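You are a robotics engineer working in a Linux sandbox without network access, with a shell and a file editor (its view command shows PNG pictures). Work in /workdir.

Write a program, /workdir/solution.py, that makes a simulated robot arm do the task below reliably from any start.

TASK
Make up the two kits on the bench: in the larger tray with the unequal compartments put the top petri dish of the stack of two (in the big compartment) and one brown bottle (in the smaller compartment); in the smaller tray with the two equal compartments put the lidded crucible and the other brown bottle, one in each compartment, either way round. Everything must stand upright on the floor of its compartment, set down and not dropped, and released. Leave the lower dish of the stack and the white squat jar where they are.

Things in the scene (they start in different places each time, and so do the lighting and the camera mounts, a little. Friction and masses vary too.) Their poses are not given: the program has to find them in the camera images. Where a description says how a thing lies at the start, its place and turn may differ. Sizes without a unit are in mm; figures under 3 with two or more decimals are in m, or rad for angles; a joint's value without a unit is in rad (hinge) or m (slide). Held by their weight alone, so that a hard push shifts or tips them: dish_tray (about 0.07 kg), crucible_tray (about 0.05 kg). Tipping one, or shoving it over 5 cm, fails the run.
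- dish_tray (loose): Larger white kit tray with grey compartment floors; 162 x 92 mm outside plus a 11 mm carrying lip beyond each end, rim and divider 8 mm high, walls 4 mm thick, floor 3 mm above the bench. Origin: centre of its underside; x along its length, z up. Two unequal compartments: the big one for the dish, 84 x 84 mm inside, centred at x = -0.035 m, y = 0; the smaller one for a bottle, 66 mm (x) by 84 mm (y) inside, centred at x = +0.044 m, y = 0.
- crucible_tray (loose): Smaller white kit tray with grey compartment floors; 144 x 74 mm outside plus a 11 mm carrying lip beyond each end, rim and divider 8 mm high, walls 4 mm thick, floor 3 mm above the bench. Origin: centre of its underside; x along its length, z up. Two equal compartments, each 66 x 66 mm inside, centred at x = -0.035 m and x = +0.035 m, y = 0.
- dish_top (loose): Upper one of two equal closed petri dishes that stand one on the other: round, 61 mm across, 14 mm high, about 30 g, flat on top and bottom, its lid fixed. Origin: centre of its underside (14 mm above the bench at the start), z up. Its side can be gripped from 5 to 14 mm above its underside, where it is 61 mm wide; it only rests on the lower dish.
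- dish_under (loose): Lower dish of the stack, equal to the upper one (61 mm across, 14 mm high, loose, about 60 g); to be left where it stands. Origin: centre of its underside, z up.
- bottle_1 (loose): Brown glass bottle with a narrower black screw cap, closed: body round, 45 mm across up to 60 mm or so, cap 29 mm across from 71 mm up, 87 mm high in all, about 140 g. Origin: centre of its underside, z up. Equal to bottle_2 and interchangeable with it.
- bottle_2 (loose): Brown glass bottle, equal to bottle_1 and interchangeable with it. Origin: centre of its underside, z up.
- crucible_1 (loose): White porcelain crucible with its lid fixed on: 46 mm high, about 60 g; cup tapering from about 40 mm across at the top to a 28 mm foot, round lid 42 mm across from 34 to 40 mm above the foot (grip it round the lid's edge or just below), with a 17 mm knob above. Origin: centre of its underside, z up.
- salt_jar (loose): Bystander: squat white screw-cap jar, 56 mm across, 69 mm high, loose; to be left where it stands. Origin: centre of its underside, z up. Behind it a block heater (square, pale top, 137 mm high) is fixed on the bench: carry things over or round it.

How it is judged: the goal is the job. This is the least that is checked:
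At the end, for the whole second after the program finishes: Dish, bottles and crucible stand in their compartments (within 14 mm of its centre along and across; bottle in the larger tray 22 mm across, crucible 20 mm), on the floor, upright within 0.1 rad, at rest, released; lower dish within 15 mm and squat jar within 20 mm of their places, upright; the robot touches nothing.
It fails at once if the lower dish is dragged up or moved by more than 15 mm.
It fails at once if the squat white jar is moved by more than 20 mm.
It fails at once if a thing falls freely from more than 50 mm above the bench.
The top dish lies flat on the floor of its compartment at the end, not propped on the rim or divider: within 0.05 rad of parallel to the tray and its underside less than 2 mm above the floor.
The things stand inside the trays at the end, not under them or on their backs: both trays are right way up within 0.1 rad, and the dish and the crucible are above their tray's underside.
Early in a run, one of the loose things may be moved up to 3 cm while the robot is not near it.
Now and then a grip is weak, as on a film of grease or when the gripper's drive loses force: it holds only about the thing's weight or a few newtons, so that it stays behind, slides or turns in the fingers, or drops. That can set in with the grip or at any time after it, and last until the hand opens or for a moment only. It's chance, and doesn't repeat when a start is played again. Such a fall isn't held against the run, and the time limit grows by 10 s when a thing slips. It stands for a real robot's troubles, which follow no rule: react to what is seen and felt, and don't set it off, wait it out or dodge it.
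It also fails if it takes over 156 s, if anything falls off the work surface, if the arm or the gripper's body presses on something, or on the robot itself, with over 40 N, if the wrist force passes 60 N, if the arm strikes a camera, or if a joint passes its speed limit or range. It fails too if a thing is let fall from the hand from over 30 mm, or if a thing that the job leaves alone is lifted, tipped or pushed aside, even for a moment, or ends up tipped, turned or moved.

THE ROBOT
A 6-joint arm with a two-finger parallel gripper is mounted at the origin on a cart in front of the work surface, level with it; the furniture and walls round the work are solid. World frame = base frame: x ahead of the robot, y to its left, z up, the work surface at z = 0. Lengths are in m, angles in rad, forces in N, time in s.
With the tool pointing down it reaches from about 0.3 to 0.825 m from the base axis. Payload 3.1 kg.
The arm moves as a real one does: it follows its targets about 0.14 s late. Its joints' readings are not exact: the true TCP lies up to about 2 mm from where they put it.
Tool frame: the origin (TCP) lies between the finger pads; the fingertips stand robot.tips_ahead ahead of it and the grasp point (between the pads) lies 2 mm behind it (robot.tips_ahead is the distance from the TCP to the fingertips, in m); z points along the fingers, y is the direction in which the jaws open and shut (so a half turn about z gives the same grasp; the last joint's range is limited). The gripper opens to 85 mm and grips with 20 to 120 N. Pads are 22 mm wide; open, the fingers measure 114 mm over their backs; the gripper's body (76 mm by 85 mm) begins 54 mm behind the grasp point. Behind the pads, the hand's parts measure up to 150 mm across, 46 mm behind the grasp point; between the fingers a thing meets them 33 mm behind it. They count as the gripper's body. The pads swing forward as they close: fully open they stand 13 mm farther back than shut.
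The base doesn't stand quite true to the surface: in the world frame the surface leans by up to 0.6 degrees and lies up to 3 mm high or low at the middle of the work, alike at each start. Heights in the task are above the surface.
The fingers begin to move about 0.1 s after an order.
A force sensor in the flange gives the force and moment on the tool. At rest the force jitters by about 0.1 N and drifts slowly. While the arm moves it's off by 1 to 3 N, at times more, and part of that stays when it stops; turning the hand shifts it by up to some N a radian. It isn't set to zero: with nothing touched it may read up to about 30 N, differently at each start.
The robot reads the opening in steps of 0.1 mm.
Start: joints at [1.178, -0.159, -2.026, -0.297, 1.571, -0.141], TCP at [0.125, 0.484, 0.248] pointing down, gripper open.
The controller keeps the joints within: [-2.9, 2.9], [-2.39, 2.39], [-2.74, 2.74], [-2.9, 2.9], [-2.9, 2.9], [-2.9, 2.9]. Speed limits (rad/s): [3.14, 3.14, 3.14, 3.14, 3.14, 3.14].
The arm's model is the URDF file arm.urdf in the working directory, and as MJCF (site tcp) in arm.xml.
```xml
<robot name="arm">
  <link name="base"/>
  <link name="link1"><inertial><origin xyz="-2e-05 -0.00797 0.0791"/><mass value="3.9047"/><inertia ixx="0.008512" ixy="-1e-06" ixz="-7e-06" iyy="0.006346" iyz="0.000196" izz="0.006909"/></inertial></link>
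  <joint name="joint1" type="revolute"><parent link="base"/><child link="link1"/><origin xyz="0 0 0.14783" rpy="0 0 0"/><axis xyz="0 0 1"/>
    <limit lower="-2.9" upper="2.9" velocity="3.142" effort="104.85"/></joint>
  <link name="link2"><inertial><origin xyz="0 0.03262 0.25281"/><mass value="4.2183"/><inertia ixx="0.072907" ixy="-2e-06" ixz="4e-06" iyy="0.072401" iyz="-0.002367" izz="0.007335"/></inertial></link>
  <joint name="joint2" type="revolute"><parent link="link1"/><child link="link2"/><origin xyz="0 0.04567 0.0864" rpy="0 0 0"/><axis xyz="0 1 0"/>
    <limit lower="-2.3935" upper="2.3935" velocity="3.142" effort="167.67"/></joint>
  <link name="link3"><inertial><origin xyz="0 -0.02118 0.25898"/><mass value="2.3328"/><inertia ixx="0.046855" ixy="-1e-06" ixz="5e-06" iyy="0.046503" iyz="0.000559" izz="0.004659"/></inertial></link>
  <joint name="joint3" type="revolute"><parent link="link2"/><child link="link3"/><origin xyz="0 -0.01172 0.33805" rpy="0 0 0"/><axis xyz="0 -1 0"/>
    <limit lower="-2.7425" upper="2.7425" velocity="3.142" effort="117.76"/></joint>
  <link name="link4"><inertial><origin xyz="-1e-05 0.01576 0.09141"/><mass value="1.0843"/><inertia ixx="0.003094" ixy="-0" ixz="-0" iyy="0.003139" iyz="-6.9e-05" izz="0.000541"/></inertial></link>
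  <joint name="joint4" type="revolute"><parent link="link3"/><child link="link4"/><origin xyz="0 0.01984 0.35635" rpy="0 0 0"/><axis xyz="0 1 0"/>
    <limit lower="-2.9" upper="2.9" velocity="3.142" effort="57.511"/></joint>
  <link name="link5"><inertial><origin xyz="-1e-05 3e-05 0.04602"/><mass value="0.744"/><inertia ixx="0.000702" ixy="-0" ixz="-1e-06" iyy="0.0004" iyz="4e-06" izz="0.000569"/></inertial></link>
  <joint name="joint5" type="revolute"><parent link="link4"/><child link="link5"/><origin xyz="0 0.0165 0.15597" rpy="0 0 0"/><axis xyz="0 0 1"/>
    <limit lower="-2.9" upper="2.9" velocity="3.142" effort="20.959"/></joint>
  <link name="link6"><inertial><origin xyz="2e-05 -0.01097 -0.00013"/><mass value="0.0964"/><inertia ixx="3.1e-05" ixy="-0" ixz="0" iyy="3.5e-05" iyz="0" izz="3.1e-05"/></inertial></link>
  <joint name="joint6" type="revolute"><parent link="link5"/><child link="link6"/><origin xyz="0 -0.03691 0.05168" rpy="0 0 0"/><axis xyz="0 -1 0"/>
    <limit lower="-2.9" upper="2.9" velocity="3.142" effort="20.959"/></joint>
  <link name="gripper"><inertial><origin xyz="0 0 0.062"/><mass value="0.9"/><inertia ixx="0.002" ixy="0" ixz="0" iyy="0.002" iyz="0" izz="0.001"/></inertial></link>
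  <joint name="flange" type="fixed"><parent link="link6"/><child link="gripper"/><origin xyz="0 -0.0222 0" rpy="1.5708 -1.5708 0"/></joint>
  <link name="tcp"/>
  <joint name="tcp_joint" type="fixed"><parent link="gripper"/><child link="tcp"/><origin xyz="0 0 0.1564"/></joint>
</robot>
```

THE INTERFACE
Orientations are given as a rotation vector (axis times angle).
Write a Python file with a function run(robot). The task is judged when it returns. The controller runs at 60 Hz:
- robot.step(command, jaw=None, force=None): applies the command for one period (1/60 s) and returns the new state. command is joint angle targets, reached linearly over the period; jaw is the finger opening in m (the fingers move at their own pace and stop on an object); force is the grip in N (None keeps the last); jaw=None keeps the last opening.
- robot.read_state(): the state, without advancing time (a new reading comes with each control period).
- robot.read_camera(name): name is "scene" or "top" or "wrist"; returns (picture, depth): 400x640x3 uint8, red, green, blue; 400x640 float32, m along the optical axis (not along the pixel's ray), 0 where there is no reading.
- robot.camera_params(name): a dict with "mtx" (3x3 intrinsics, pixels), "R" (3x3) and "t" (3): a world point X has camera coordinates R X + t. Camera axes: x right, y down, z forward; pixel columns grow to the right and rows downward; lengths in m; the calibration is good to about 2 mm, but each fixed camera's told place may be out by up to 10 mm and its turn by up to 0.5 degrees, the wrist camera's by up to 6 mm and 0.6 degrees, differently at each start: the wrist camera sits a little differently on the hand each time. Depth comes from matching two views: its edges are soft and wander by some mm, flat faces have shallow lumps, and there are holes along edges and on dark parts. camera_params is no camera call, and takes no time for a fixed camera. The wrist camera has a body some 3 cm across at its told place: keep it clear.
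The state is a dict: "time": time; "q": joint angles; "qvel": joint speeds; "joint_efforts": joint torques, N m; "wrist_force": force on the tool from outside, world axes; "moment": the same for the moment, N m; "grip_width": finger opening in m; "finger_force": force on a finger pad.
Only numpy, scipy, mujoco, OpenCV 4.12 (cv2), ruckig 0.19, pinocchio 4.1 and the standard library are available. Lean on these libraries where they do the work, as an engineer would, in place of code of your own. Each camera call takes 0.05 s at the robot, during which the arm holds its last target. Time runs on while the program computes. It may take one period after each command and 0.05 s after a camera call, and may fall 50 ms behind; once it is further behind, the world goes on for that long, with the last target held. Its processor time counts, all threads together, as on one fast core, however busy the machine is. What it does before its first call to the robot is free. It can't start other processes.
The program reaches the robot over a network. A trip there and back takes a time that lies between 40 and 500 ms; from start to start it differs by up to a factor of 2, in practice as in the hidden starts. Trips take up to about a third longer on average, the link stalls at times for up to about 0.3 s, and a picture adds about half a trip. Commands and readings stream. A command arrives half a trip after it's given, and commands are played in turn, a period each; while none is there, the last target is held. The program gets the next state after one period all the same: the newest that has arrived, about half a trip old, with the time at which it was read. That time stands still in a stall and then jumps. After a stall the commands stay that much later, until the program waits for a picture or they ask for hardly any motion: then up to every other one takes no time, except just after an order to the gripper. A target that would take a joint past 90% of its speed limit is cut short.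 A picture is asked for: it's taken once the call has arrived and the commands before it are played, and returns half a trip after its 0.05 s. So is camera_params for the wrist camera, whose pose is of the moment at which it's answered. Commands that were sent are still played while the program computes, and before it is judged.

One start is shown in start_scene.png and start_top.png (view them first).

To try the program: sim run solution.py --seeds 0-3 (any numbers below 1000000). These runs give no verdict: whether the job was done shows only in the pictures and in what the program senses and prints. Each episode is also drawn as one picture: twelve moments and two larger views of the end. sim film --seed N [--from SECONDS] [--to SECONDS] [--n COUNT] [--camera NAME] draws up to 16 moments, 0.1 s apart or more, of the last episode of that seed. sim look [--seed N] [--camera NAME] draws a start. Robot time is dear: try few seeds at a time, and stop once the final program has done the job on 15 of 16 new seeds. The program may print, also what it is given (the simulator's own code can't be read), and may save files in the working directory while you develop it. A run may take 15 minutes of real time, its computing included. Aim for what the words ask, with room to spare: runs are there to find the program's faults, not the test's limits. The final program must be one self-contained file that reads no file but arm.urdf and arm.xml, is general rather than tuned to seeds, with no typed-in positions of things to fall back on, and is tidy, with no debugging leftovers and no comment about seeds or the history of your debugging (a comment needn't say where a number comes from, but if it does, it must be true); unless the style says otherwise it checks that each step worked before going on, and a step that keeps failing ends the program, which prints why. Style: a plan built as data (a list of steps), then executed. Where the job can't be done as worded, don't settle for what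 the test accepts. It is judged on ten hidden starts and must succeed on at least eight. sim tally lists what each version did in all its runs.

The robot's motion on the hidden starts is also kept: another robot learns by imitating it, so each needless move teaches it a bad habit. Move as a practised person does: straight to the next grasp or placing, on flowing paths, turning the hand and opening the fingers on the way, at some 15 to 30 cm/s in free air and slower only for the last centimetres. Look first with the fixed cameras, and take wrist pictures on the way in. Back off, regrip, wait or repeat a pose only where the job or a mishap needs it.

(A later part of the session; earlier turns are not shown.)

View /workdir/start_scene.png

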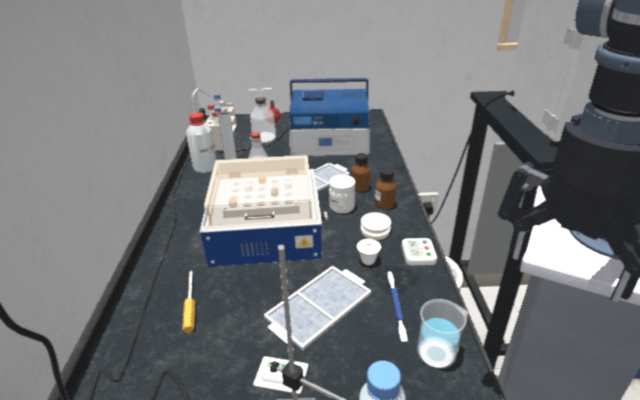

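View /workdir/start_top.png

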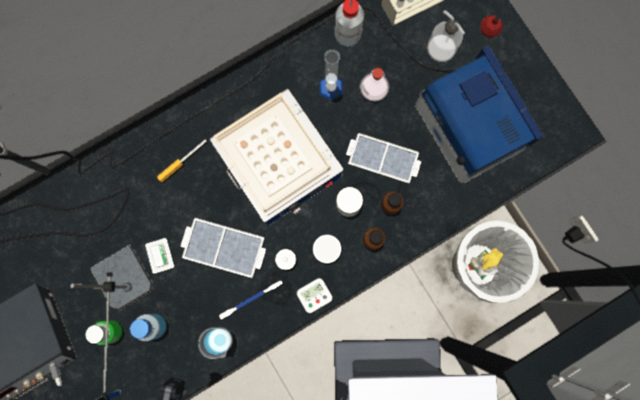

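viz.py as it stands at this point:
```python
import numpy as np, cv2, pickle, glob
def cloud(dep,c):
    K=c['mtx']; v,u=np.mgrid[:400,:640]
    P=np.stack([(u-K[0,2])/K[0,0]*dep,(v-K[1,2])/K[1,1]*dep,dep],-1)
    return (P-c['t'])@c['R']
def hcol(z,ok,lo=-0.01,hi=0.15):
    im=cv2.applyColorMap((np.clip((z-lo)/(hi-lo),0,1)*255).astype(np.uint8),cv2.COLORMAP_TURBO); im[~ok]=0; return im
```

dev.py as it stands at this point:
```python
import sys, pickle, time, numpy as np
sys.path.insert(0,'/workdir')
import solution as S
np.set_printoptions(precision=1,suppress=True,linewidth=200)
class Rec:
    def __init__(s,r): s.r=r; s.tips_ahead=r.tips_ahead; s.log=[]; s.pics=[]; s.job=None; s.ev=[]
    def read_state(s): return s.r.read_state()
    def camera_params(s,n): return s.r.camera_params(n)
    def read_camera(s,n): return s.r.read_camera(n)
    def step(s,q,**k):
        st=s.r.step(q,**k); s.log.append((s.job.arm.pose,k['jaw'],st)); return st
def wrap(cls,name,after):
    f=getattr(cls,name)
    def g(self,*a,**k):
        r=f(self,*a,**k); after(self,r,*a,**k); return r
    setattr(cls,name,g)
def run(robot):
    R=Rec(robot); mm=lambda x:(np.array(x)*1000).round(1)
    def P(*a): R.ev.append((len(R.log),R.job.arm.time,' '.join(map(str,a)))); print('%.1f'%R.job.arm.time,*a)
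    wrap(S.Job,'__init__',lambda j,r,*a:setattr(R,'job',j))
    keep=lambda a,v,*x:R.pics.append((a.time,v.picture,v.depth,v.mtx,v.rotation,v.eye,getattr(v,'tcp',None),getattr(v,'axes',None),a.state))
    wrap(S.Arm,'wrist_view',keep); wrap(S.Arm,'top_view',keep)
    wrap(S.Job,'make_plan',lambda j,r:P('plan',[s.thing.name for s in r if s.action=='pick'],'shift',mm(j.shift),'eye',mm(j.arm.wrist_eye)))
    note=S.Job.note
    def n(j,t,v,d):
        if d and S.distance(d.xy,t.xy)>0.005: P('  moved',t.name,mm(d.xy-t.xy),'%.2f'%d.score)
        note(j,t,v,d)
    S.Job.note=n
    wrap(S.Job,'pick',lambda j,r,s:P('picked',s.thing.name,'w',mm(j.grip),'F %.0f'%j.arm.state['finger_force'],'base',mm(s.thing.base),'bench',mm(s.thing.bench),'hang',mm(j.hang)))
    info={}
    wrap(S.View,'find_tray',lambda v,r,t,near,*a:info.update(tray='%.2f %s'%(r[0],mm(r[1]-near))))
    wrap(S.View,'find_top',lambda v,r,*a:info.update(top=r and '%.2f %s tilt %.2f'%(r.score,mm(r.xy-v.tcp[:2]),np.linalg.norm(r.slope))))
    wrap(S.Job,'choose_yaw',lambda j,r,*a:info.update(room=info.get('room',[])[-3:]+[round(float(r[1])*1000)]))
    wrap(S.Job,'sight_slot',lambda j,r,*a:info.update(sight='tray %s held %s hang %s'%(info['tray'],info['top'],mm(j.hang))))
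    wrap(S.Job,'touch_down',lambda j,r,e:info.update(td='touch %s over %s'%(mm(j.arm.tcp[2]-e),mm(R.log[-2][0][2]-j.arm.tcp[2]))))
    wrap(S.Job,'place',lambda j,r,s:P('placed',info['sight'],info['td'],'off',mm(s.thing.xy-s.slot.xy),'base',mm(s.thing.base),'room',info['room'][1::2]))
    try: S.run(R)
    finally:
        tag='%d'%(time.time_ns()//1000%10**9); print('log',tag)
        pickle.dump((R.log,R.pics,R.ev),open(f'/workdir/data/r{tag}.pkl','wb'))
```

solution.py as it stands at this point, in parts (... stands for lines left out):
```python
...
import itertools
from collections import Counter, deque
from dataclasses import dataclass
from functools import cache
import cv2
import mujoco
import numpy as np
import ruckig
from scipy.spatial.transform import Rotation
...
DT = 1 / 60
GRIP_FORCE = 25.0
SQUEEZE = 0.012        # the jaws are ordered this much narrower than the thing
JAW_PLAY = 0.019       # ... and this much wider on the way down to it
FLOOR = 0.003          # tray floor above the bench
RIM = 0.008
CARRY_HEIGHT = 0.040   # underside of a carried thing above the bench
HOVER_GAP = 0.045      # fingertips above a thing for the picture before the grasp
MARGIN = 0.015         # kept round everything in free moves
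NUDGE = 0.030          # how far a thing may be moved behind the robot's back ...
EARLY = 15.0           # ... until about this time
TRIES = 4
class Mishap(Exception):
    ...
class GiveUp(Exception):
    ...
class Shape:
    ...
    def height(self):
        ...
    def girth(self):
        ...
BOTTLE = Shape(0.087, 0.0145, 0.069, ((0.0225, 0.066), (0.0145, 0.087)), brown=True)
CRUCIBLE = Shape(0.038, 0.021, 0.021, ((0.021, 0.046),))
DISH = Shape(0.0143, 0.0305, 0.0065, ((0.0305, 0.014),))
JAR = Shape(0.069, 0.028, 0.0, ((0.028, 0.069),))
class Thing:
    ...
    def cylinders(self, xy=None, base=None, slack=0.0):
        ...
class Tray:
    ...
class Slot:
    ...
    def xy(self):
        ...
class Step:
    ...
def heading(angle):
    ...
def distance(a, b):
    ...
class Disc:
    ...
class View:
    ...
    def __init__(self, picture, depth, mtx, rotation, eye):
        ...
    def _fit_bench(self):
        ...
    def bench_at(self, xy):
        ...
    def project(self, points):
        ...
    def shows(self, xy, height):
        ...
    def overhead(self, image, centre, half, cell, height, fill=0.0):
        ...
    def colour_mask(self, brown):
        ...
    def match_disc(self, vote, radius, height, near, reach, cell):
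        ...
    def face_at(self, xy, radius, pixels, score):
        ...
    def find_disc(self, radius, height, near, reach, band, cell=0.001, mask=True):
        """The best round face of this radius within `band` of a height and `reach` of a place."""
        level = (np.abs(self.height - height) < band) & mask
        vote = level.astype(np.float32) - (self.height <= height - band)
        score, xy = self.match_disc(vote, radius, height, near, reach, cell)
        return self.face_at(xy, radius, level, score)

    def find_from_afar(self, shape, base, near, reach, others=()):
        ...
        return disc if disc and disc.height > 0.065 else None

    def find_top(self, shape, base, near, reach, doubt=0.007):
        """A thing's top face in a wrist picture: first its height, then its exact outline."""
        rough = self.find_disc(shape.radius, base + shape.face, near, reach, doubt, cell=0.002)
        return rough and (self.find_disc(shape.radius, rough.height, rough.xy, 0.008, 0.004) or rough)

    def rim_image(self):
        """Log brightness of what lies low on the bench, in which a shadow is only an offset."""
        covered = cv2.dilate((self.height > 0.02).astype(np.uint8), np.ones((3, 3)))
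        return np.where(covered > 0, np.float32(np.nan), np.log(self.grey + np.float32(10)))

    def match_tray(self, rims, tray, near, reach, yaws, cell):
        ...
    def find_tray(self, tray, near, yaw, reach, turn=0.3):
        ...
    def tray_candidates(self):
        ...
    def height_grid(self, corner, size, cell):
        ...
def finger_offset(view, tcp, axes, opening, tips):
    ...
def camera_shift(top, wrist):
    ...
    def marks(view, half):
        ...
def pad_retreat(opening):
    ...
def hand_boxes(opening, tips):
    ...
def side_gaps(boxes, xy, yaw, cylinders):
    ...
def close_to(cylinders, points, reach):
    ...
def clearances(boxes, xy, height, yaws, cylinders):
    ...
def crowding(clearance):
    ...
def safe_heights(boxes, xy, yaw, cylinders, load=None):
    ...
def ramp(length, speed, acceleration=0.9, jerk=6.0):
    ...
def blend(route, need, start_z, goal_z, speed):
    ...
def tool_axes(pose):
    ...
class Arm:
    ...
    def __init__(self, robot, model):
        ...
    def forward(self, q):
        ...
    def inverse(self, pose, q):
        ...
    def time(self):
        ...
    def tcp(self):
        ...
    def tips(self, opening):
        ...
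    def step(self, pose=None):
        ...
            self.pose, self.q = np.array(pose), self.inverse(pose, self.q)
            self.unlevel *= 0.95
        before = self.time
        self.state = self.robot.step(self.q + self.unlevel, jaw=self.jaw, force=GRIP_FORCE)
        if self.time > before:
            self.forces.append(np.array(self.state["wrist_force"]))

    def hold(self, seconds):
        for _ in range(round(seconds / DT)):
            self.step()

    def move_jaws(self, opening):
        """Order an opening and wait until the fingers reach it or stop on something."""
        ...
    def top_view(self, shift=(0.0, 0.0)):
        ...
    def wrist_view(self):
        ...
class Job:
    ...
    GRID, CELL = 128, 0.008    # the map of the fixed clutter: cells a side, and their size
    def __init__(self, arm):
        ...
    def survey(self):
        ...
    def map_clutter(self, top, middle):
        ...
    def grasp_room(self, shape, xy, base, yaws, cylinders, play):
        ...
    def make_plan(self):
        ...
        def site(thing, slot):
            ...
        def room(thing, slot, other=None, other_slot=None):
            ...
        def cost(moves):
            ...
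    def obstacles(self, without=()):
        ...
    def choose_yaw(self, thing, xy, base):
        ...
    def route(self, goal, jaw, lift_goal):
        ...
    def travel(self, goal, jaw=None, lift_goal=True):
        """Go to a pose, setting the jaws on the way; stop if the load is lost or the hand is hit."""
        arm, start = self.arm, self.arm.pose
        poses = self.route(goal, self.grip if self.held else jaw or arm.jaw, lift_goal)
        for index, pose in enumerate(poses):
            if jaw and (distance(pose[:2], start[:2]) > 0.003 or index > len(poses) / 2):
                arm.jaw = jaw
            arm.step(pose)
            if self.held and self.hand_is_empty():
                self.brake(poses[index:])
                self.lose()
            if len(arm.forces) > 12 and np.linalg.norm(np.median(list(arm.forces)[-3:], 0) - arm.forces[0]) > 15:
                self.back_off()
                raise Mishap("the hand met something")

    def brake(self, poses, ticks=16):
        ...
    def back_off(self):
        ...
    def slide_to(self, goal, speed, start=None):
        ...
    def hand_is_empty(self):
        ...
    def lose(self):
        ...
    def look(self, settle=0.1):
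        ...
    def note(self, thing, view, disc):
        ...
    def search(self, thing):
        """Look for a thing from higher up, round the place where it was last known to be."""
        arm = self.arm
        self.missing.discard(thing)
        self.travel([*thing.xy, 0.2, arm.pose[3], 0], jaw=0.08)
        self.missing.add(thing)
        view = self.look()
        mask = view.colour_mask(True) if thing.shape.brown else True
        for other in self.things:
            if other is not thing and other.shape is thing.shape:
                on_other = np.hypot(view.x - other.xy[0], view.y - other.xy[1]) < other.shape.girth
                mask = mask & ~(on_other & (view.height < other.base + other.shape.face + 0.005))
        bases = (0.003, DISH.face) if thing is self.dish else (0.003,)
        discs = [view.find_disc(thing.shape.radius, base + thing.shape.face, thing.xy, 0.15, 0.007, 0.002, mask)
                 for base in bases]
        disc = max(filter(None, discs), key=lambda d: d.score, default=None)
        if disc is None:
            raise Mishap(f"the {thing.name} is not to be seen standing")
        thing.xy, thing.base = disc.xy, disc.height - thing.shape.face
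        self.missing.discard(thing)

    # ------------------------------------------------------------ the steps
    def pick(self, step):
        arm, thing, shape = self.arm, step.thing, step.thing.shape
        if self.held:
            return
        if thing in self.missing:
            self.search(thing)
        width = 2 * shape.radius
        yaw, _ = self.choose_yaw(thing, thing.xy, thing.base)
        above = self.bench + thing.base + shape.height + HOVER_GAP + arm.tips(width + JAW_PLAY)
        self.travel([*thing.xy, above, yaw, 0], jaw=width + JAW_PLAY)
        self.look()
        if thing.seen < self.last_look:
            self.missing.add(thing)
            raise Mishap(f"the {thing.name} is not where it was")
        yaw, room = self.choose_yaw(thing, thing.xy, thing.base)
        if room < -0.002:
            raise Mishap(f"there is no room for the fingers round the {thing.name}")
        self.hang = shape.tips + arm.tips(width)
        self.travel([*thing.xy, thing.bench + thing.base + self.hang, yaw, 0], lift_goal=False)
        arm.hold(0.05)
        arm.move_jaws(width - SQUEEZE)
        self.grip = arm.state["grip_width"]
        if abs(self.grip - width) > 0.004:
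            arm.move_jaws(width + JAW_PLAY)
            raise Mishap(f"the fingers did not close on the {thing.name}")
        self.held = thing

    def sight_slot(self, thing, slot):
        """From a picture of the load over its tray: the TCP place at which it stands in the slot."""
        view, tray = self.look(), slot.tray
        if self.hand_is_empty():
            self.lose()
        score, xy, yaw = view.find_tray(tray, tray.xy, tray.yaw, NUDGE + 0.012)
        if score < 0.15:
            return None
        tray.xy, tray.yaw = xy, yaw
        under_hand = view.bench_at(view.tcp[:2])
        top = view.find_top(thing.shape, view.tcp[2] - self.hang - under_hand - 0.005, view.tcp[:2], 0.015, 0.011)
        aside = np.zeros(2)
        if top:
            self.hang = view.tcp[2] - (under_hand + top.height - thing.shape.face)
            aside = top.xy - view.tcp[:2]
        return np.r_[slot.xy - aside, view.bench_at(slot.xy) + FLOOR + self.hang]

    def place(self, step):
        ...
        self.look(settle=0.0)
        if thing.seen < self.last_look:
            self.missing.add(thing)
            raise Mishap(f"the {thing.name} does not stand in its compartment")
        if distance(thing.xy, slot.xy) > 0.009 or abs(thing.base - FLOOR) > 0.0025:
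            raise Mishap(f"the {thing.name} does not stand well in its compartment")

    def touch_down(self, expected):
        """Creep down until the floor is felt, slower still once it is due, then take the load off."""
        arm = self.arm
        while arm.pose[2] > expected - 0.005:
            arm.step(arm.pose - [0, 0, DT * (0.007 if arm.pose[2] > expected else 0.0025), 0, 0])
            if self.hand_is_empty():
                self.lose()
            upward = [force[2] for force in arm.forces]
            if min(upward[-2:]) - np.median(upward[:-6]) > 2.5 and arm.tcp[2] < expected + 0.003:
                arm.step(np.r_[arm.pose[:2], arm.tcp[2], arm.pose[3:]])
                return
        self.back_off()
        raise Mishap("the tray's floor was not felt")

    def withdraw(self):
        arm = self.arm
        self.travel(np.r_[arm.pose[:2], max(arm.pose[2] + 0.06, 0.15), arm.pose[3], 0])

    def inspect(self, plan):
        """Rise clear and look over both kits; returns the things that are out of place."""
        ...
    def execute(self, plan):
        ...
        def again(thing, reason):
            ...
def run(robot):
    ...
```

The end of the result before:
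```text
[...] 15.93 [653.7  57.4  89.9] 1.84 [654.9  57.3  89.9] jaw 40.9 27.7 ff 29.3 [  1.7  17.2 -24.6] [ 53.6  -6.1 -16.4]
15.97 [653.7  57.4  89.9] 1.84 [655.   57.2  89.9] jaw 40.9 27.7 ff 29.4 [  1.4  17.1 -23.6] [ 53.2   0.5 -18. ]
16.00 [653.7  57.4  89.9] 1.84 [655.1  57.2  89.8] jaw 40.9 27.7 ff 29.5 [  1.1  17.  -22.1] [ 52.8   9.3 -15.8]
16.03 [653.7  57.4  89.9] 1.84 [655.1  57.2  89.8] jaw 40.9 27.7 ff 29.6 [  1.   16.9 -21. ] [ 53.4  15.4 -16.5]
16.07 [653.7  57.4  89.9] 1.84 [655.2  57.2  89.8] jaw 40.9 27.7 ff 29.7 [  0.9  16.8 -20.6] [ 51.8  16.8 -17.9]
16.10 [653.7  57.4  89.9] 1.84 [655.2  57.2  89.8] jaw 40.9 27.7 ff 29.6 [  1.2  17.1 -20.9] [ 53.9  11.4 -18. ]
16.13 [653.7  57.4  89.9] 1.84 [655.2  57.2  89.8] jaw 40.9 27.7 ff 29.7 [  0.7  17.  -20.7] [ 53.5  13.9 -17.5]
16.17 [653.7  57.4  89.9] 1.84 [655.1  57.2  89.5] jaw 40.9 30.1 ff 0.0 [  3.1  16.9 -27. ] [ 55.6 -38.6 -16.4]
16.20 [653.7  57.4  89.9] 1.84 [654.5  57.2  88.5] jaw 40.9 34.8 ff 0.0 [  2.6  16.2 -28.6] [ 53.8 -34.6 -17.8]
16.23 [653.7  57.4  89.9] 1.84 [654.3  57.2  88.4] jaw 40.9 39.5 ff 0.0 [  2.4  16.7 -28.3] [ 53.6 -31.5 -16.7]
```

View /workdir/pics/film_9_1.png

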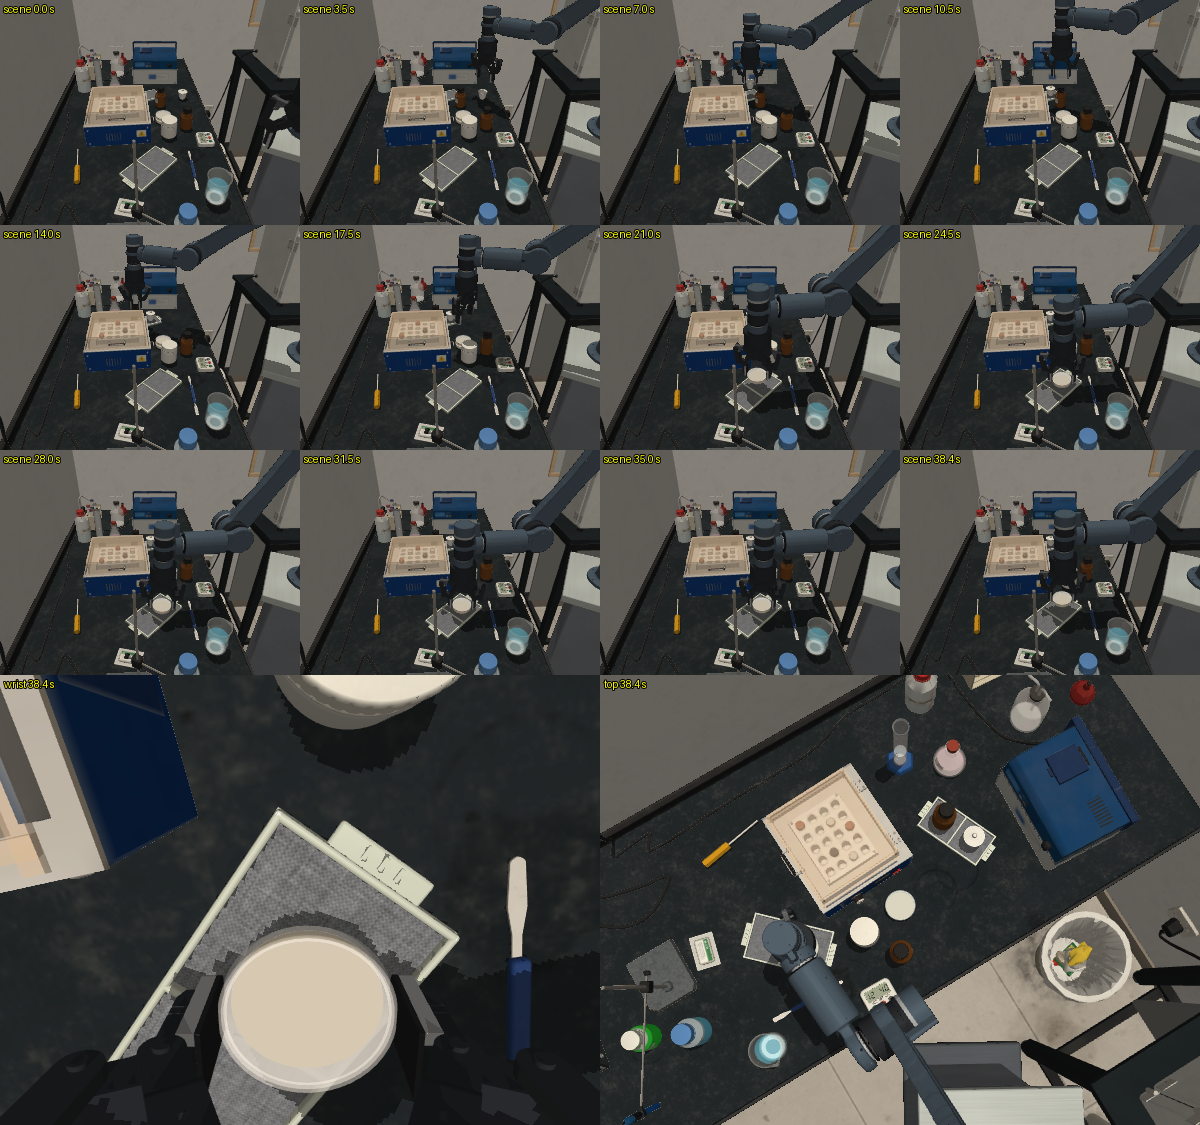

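```bash
cd /workdir; cat > pv.py <<'E'
import sys,pickle,numpy as np,cv2,solution as S
from viz import hcol
def load(tag):
    log,pics,ev=pickle.load(open(f'data/r{tag}.pkl','rb')); V=[]
    for t,im,dep,K,R,eye,tcp,axes,st in pics:
        v=S.View(im,dep,K,R,eye); v.tcp,v.axes,v.t,v.st=tcp,axes,t,st; V.append(v)
    return V
if __name__=='__main__':
    V=load(sys.argv[1]); print([(i,round(v.t,1)) for i,v in enumerate(V)])
    ids=list(map(int,sys.argv[2:]))
    cv2.imwrite('pics/m.png',np.vstack([np.hstack([V[i].picture[...,::-1],hcol(np.nan_to_num(V[i].height),V[i].depth>0,-0.01,0.15)]) for i in ids]))
E
python pv.py 116024235 3 6 7 12
```

View /workdir/pics/m.png

```text
[(0, 0.3), (1, 0.5), (2, 2.8), (3, 7.3), (4, 9.2), (5, 11.1), (6, 14.9), (7, 16.5), (8, 18.4), (9, 23.0), (10, 25.2), (11, 27.6), (12, 31.3), (13, 33.7), (14, 34.7), (15, 35.0)]
```

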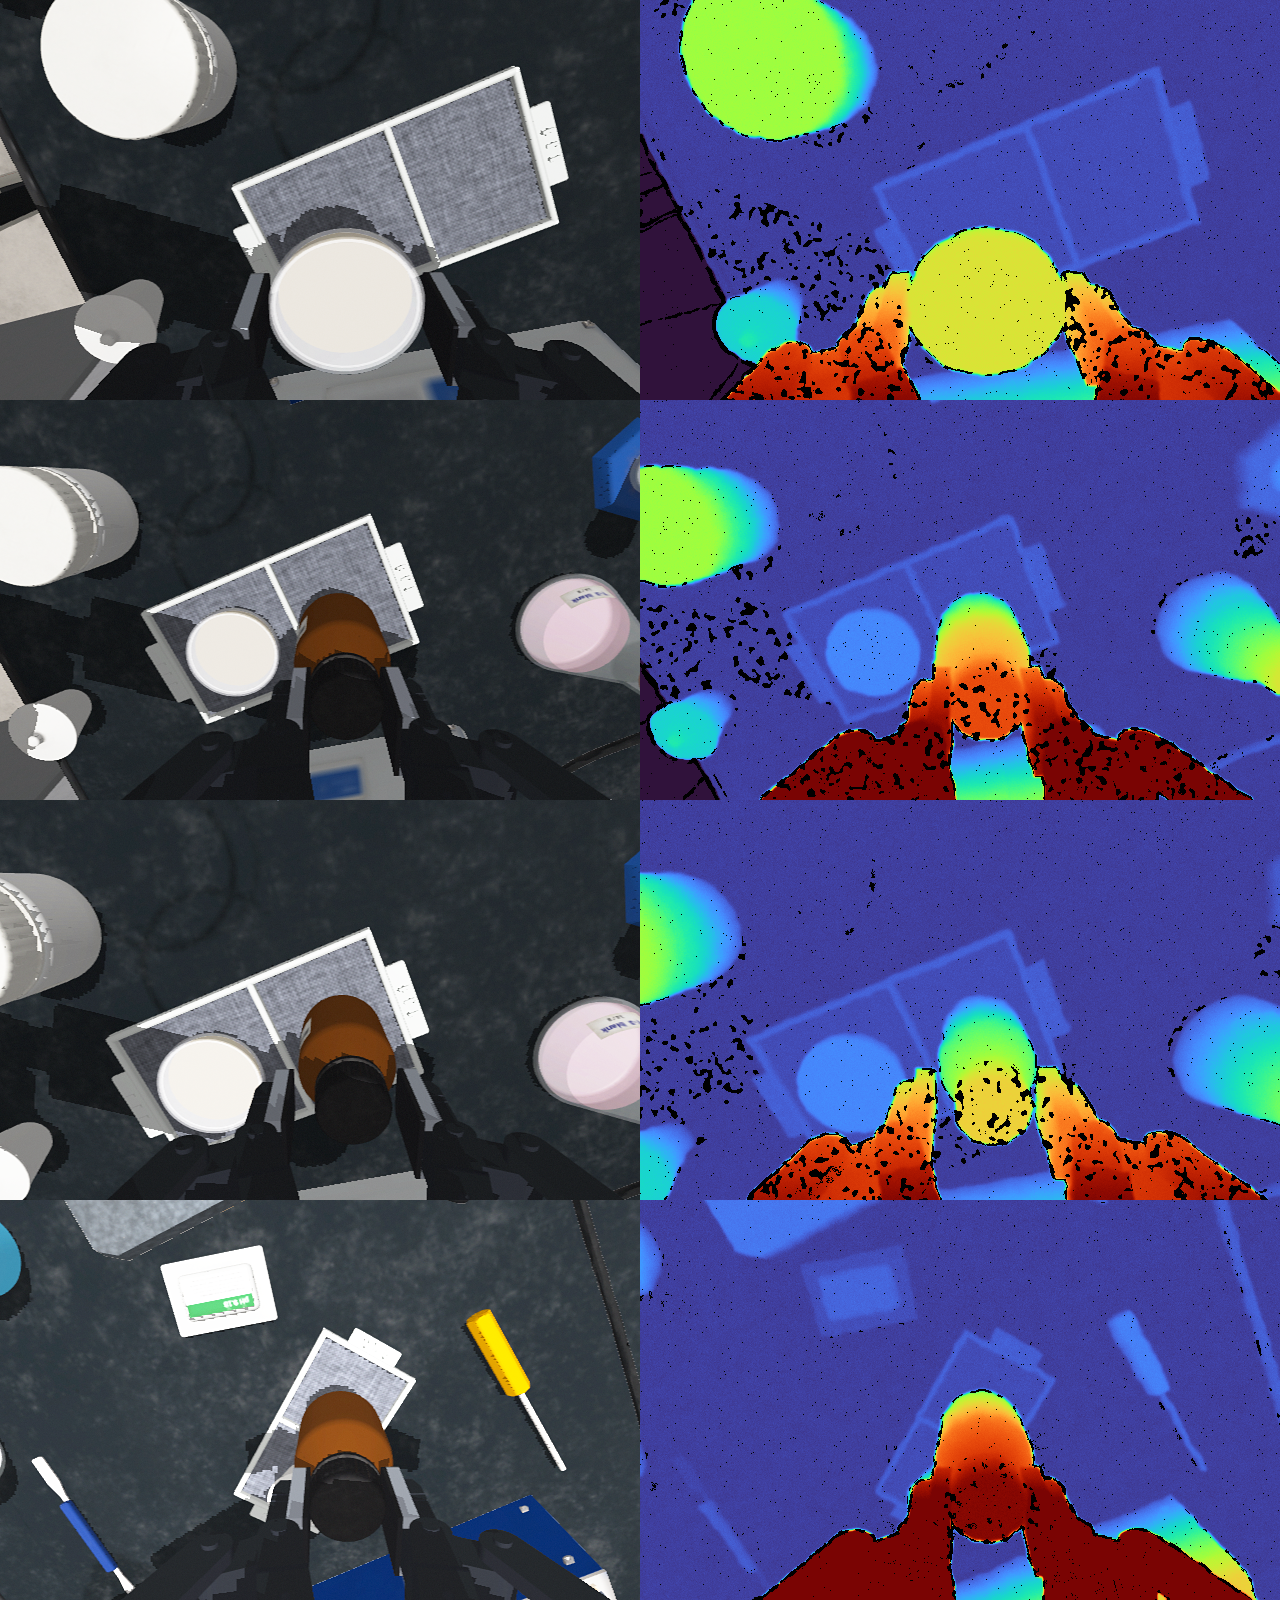

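```bash
cd /workdir; python - <<'E'
s=open('solution.py').read()
def rep(a,b):
    global s
    assert s.count(a)==1,(s.count(a),a); s=s.replace(a,b)
rep('''        score, xy = self.match_disc(vote, radius, height, near, reach, cell)
''','''        known = (self.depth > 0).astype(np.float32)
        vote += (1 - known) * cv2.blur(vote, (7, 7)) / (cv2.blur(known, (7, 7)) + 0.1)
        score, xy = self.match_disc(vote, radius, height, near, reach, cell)
''')
rep('''    def rim_image(self):''','''    def find_load(self, shape, hang):
        """The top face of the thing between the fingers; it may have slid down a little."""
        axis = self.tcp[:2]
        due = self.tcp[2] - hang + shape.face - self.bench_at(axis)
        level = np.abs(self.height - due + 0.007) < 0.016
        face = self.face_at(axis, shape.radius, level, 1.0)
        return face and (self.find_disc(shape.radius, face.height, axis, 0.012, 0.004) or face)

    def rim_image(self):''')
rep('''        under_hand = view.bench_at(view.tcp[:2])
        top = view.find_top(thing.shape, view.tcp[2] - self.hang - under_hand - 0.005, view.tcp[:2], 0.015, 0.011)
        aside = np.zeros(2)
        if top:
            self.hang = view.tcp[2] - (under_hand + top.height - thing.shape.face)
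            aside = top.xy - view.tcp[:2]
        return np.r_[slot.xy - aside, view.bench_at(slot.xy) + FLOOR + self.hang]
''','''        return np.r_[slot.xy - (top.xy - view.tcp[:2]), view.bench_at(slot.xy) + FLOOR + self.hang]
''')
rep('''        if self.hand_is_empty():
            self.lose()
        score, xy, yaw''','''        top = view.find_load(thing.shape, self.hang)
        if top is None or self.hand_is_empty():
            self.lose()
        self.hang = view.tcp[2] - (view.bench_at(top.xy) + top.height - thing.shape.face)
        score, xy, yaw''')
rep('''            if len(arm.forces) > 12 and np.linalg.norm(np.median(list(arm.forces)[-3:], 0) - arm.forces[0]) > 15:
''','''            if np.linalg.norm(arm.force_change()) > 15:
''')
rep('''    def hold(self, seconds):''','''    def force_change(self):
        """The wrist force now, less what it was a moment ago."""
        forces = list(self.forces)
        return np.median(forces[-4:], 0) - np.median(forces[:-10], 0) if len(forces) > 14 else np.zeros(3)

    def hold(self, seconds):''')
a=s.index("    def touch_down("); b=s.index("    def withdraw(")
s=s[:a]+'''    def touch_down(self, expected):
        """Creep down until the floor is felt, or the fingers have slid past where it must be."""
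        arm, deadline = self.arm, self.arm.time + 4.0
        while arm.time < deadline:
            speed = 0.009 if arm.pose[2] > expected else 0.004 if arm.pose[2] > expected - 0.005 else 0.0
            arm.step(arm.pose - [0, 0, DT * speed, 0, 0])
            if self.hand_is_empty():
                self.lose()
            gap, push = arm.tcp[2] - expected, arm.force_change()[2]
            if push > 5 or (push > 1.4 and gap < 0.0015) or gap < -0.0025:
                break
        arm.step(np.r_[arm.pose[:2], arm.tcp[2], arm.pose[3:]])

'''+s[b:]
rep("abs(self.grip - width) > 0.004","abs(self.grip - width + 0.002) > 0.005")
rep('''        self.missing.discard(thing)
        self.travel([*thing.xy, 0.2, arm.pose[3], 0], jaw=0.08)
        self.missing.add(thing)
''','''        self.travel([*thing.xy, 0.2, arm.pose[3], 0], jaw=0.08)
''')
open('solution.py','w').write(s)
s=open('dev.py').read().replace("wrap(S.View,'find_top'","wrap(S.View,'find_load'").replace("'F %.0f'%j.arm.state['finger_force'],","")
s=s.replace("""P('placed',""","""P('placed','ff %.0f'%min(l[2]['finger_force'] for l in R.log[R.ev0:] if l[1]<j.grip),""").replace("    info={}\n","    info={}\n    wrap(S.Job,'pick',lambda j,r,s:setattr(R,'ev0',len(R.log)))\n")
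open('dev.py','w').write(s)
E
sim run dev.py --seeds 1-8
```

```text
seed 1: ran (32.57 s, 0.38 s of it while the program computed)
  peaks (forces smoothed over 0.04 s; joint_speed as a share of its limit): {'wrist_N': 5.97, 'joint_speed': 0.61}
  printed:
    0.4 plan ['crucible', 'second bottle', 'dish', 'first bottle'] shift [  7.7 -10.2] eye [  80.1   -2.8 -124.3]
    4.9 picked crucible w 38.7 base 0.0 bench -1.0 hang 36.3
    6.5   moved second bottle [ 0.8 -5.2] 0.90
    8.4 placed ff 25 tray 0.40 [-1. -3.] held 0.70 [0.1 0.9] tilt 0.03 hang 37.8 touch -0.9 over -1.4 off [ 0.5 -0.5] base 2.9 room [46, 22]
    11.0 picked second bottle w 27.8 base -0.2 bench -1.2 hang 85.7
    14.7 placed ff 26 tray 0.31 [0. 0.] held 0.68 [-0.5  0.5] tilt 0.02 hang 87.0 touch -0.3 over -1.5 off [0.7 0.3] base 2.7 room [28, 23]
    18.4 picked dish w 59.1 base 14.2 bench -2.2 hang 18.3
    22.7 placed ff 27 tray 0.27 [ -9. -21.] held 0.80 [-0.2 -0.4] tilt 0.01 hang 18.0 touch 0.1 over -1.7 off [0.5 0.5] base 2.9 room [-2, 16]
    25.7 picked first bottle w 27.8 base -0.2 bench -1.5 hang 85.7
    29.9 placed ff 27 tray 0.39 [1. 1.] held 0.66 [ 0.2 -1.6] tilt 0.02 hang 86.4 touch -1.4 over -1.4 off [0.5 0.5] base 2.7 room [26, 50]
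    31.1 s: both kits are made up
    log 266684366
seed 2: ran (39.61 s, 0.37 s of it while the program computed)
  peaks (forces smoothed over 0.04 s; joint_speed as a share of its limit): {'wrist_N': 7.42, 'joint_speed': 0.61}
  printed:
    0.7 plan ['dish', 'second bottle', 'crucible', 'first bottle'] shift [-6.2 -2.7] eye [  82.5   -7.5 -126. ]
    4.6 picked dish w 59.3 base 14.2 bench -2.5 hang 18.3
    5.4 s: the dish slipped from the fingers; trying again
    6.7   moved first bottle [ 7.9 24.1] 0.72
    9.4 picked dish w 59.3 base 14.2 bench -3.0 hang 18.3
    13.8 placed ff 27 tray 0.41 [0. 0.] held 0.79 [0.2 1.6] tilt 0.00 hang 17.2 touch -0.8 over -1.7 off [ 0.5 -0.5] base 3.0 room [34, 27]
    16.7 picked second bottle w 27.9 base 0.0 bench -2.2 hang 85.7
    20.8 placed ff 26 tray 0.44 [-1. -2.] held 0.69 [-0.5  0.5] tilt 0.02 hang 85.8 touch -0.1 over -2.0 off [ 0.3 -0.3] base 3.0 room [23, 50]
    24.1 picked crucible w 39.0 base 0.1 bench -2.7 hang 36.3
    29.2 placed ff 25 tray 0.43 [1. 0.] held 0.72 [-0.6  1.2] tilt 0.05 hang 36.0 touch -1.7 over -1.6 off [ 0.3 -0.7] base 3.0 room [39, 50]
    32.3 picked first bottle w 27.9 base -0.1 bench -2.4 hang 85.7
    36.7 placed ff 10 tray 0.43 [-2.  0.] held 0.70 [ 2.  -0.5] tilt 0.02 hang 88.7 touch -0.3 over -1.9 off [-0.3  0.3] base 2.9 room [24, 23]
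    38.1 s: both kits are made up
    log 294799385
seed 3: ran (35.17 s, 0.33 s of it while the program computed)
  peaks (forces smoothed over 0.04 s; joint_speed as a share of its limit): {'wrist_N': 6.27, 'joint_speed': 0.64}
  printed:
    0.5 plan ['crucible', 'second bottle', 'dish', 'first bottle'] shift [0.9 8.5] eye [  77.6   -7.1 -123.4]
    4.8 picked crucible w 38.7 base 0.3 bench -1.8 hang 36.3
    8.8 placed ff 25 tray 0.34 [-1. -2.] held 0.70 [-0.5  0.5] tilt 0.03 hang 37.4 touch 0.7 over -1.9 off [0. 0.] base 3.1 room [17, 23]
    11.6 picked second bottle w 27.9 base 0.3 bench -2.4 hang 85.7
    15.3 placed ff 27 tray 0.31 [1. 1.] held 0.68 [0.  0.5] tilt 0.02 hang 86.3 touch -0.6 over -1.7 off [ 0.  -0.5] base 3.2 room [29, 23]
    20.3 picked dish w 59.3 base 14.3 bench -3.6 hang 18.3
    24.0 placed ff 27 tray 0.20 [-20.   1.] held 0.81 [ 0.  -1.5] tilt 0.00 hang 17.0 touch 0.4 over -1.6 off [0.3 0.3] base 3.0 room [21, 32]
    27.5 picked first bottle w 27.9 base 0.4 bench -2.3 hang 85.7
    32.4 placed ff 27 tray 0.40 [ 3. -1.] held 0.69 [0.  0.2] tilt 0.02 hang 85.6 touch -0.1 over -1.7 off [ 0.  -0.3] base 3.3 room [30, 50]
    33.7 s: both kits are made up
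    log 275519450
seed 4: ran (34.63 s, 0.3 s of it while the program computed)
  peaks (forces smoothed over 0.04 s; joint_speed as a share of its limit): {'wrist_N': 6.65, 'joint_speed': 0.58}
  printed:
    0.7 plan ['crucible', 'first bottle', 'dish', 'second bottle'] shift [ 9.1 -3.9] eye [  77.2   -6.9 -130.4]
    4.5 picked crucible w 38.9 base 0.3 bench -1.2 hang 36.3
    7.9 placed ff 25 tray 0.32 [-2. -2.] held 0.72 [-4.4  0.8] tilt 0.03 hang 38.3 touch 0.2 over -1.9 off [ 0.5 -0.5] base 3.2 room [7, 44]
    11.2 picked first bottle w 27.9 base 0.2 bench -3.0 hang 85.7
    14.0   moved dish [9.5 0.9] 0.48
    16.2 placed ff 26 tray 0.44 [-8. 19.] held 0.69 [0.3 0.3] tilt 0.01 hang 85.4 touch -0.8 over -1.6 off [ 0.  -1.5] base 3.2 room [30, 41]
    18.1   moved dish [-9.  -1.7] 0.94
    19.4 picked dish w 59.3 base 14.4 bench -2.5 hang 18.3
    23.5 placed ff 27 tray 0.30 [-2.  0.] held 0.81 [0.6 1.2] tilt 0.01 hang 18.1 touch -0.4 over -1.8 off [ 0.7 -0.3] base 3.0 room [21, 21]
    26.4 picked second bottle w 27.9 base 0.2 bench -3.3 hang 85.7
    31.7 placed ff 27 tray 0.23 [2. 2.] held 0.68 [0.7 0.7] tilt 0.03 hang 85.0 touch -0.4 over -1.9 off [0.5 0. ] base 3.2 room [21, 39]
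    33.1 s: both kits are made up
    log 276570317
seed 5: ran (34.94 s, 0.36 s of it while the program computed)
  peaks (forces smoothed over 0.04 s; joint_speed as a share of its limit): {'wrist_N': 6.57, 'joint_speed': 0.67}
  printed:
    0.6 plan ['first bottle', 'dish', 'second bottle', 'crucible'] shift [ 0.9 -2.5] eye [  74.2   -8.3 -128.7]
    4.5 picked first bottle w 27.9 base 0.1 bench -2.9 hang 85.7
    8.5 placed ff 27 tray 0.44 [0. 3.] held 0.66 [-0.5 -0.5] tilt 0.02 hang 84.7 touch -0.5 over -1.7 off [0. 0.] base 3.2 room [22, 23]
    11.5 picked dish w 59.1 base 14.4 bench -1.9 hang 18.3
    16.2 placed ff 27 tray 0.35 [-2.  0.] held 0.82 [0.2 1.4] tilt 0.01 hang 18.2 touch 0.5 over -1.8 off [0.5 0. ] base 3.0 room [50, 22]
    17.8   moved second bottle [ 17.1 -11.7] 0.86
    19.1 picked second bottle w 27.8 base 0.1 bench -2.3 hang 85.7
    23.2 placed ff 27 tray 0.34 [4. 0.] held 0.69 [0.7 0.7] tilt 0.01 hang 85.9 touch -0.2 over -1.8 off [ 0.5 -0.5] base 3.2 room [22, 34]
    26.7 picked crucible w 38.7 base 0.2 bench -3.2 hang 36.3
    31.9 placed ff 25 tray 0.28 [0. 2.] held 0.70 [0.8 0.4] tilt 0.04 hang 35.2 touch -0.8 over -1.6 off [-0.3  0.3] base 3.1 room [22, 14]
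    33.4 s: both kits are made up
    log 334712139
seed 6: ran (34.78 s, 0.33 s of it while the program computed)
  peaks (forces smoothed over 0.04 s; joint_speed as a share of its limit): {'wrist_N': 7.4, 'joint_speed': 0.33}
  printed:
    0.7 plan ['dish', 'second bottle', 'first bottle', 'crucible'] shift [1.5 7.2] eye [  78.    -8.7 -121.2]
    4.5 picked dish w 59.1 base 14.3 bench -1.6 hang 18.3
    6.9   moved first bottle [ 1.  -5.5] 0.85
    9.1 placed ff 27 tray 0.37 [-19. -16.] held 0.80 [-0.2 -0.6] tilt 0.00 hang 19.4 touch 0.2 over -1.9 off [ 0.5 -1. ] base 3.0 room [24, 23]
    10.8   moved jar [-0.4 -8.2] 0.88
    10.8   moved second bottle [-1.  -6.7] 0.88
    12.1 picked second bottle w 27.8 base 0.1 bench -2.2 hang 85.7
    16.0   moved dish [-3.8  3.4] 0.50
    16.0 placed ff 27 tray 0.29 [ 1. -1.] held 0.69 [-0.5  1.5] tilt 0.01 hang 86.2 touch -0.8 over -1.7 off [0. 0.] base 3.1 room [24, 36]
    18.9 picked first bottle w 27.8 base 0.1 bench -2.2 hang 85.7
    23.0 placed ff 27 tray 0.40 [ 0. -4.] held 0.70 [ 0.3 -0.3] tilt 0.02 hang 86.5 touch -0.1 over -1.6 off [0.3 0.3] base 3.1 room [21, 28]
    26.5 picked crucible w 39.0 base 0.2 bench -3.2 hang 36.3
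    29.4   moved first bottle [5.  1.5] 0.58
    31.7 placed ff 25 tray 0.26 [1. 1.] held 0.70 [0.4 0.8] tilt 0.03 hang 35.4 touch -0.5 over -1.7 off [0.3 0.3] base 3.0 room [22, 12]
    33.3 s: both kits are made up
    log 343951499
seed 7: ran (32.18 s, 0.33 s of it while the program computed)
  peaks (forces smoothed over 0.04 s; joint_speed as a share of its limit): {'wrist_N': 5.31, 'joint_speed': 0.53}
  printed:
    0.4 plan ['crucible', 'first bottle', 'dish', 'second bottle'] shift [0.8 0.3] eye [  77.9   -5.2 -123.9]
    4.1 picked crucible w 38.3 base 0.2 bench -2.0 hang 36.3
    8.6 placed ff 25 tray 0.38 [-2. -1.] held 0.70 [-1.3  0.3] tilt 0.04 hang 37.3 touch -1.5 over -1.6 off [0.5 0.5] base 3.1 room [3, 22]
    10.7   moved jar [-5.7 -3.2] 0.90
    10.7   moved dish [-4.5 -3. ] 0.94
    11.9 picked first bottle w 27.9 base 0.2 bench -2.9 hang 85.7
    16.0 placed ff 27 tray 0.39 [-2.  0.] held 0.68 [1. 0.] tilt 0.01 hang 85.8 touch -1.1 over -1.5 off [1.3 0.7] base 3.1 room [36, 23]
    19.2 picked dish w 59.3 base 14.3 bench -2.4 hang 18.3
    22.8 placed ff 27 tray 0.29 [-1.  1.] held 0.81 [-0.2 -0.4] tilt 0.02 hang 18.2 touch -0.4 over -1.5 off [1. 1.] base 2.9 room [25, 23]
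    25.6 picked second bottle w 27.9 base 0.2 bench -2.6 hang 85.7
    27.6   moved dish [5.  0.2] 0.95
    29.5 placed ff 27 tray 0.47 [ 1. -1.] held 0.69 [ 0.  -0.7] tilt 0.02 hang 86.0 touch -0.9 over -1.4 off [1.5 1. ] base 3.1 room [50, 42]
    30.7 s: both kits are made up
    log 345624954
seed 8: ran (33.55 s, 0.34 s of it while the program computed)
  peaks (forces smoothed over 0.04 s; joint_speed as a share of its limit): {'wrist_N': 5.53, 'joint_speed': 0.61}
  printed:
    0.5 plan ['first bottle', 'dish', 'second bottle', 'crucible'] shift [3.8 1.7] eye [  79.6   -4.6 -124.3]
    4.4 picked first bottle w 27.8 base 0.2 bench -2.2 hang 85.7
    8.0 placed ff 27 tray 0.46 [-2.  0.] held 0.68 [-1.5 -1.5] tilt 0.01 hang 86.5 touch 1.0 over -2.0 off [0.3 0.3] base 3.3 room [23, 32]
    10.2   moved jar [-5.   1.5] 0.89
    11.5 picked dish w 59.3 base 14.4 bench -3.2 hang 18.3
    14.2   moved crucible [-1.3  5.4] 0.51
    15.7 placed ff 27 tray 0.39 [13.  8.] held 0.80 [-0.5  0.5] tilt 0.00 hang 17.4 touch 0.9 over -1.7 off [ 0.7 -0.3] base 3.0 room [13, 36]
    17.3   moved second bottle [-5.4  2.8] 0.88
    18.5 picked second bottle w 27.9 base 0.3 bench -3.3 hang 85.7
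    22.2 placed ff 27 tray 0.39 [3. 0.] held 0.69 [-0.5  0.5] tilt 0.01 hang 85.6 touch -0.8 over -1.7 off [0.5 0.5] base 3.2 room [33, 33]
    25.4 picked crucible w 39.0 base 0.2 bench -2.4 hang 36.3
    30.6 placed ff 6 tray 0.31 [2. 1.] held 0.70 [0.8 1.2] tilt 0.01 hang 37.9 touch -0.2 over -1.7 off [0.5 0.5] base 3.2 room [49, 15]
    32.1 s: both kits are made up
    log 367326422
seed 1 drawn, picture: /workdir/pics/film_17_1.png
seed 2 drawn, picture: /workdir/pics/film_17_2.png
seed 3 drawn, picture: /workdir/pics/film_17_3.png
seed 4 drawn, picture: /workdir/pics/film_17_4.png
seed 5 drawn, picture: /workdir/pics/film_17_5.png
seed 6 drawn, picture: /workdir/pics/film_17_6.png
seed 7 drawn, picture: /workdir/pics/film_17_7.png
seed 8 drawn, picture: /workdir/pics/film_17_8.png
8 run
```

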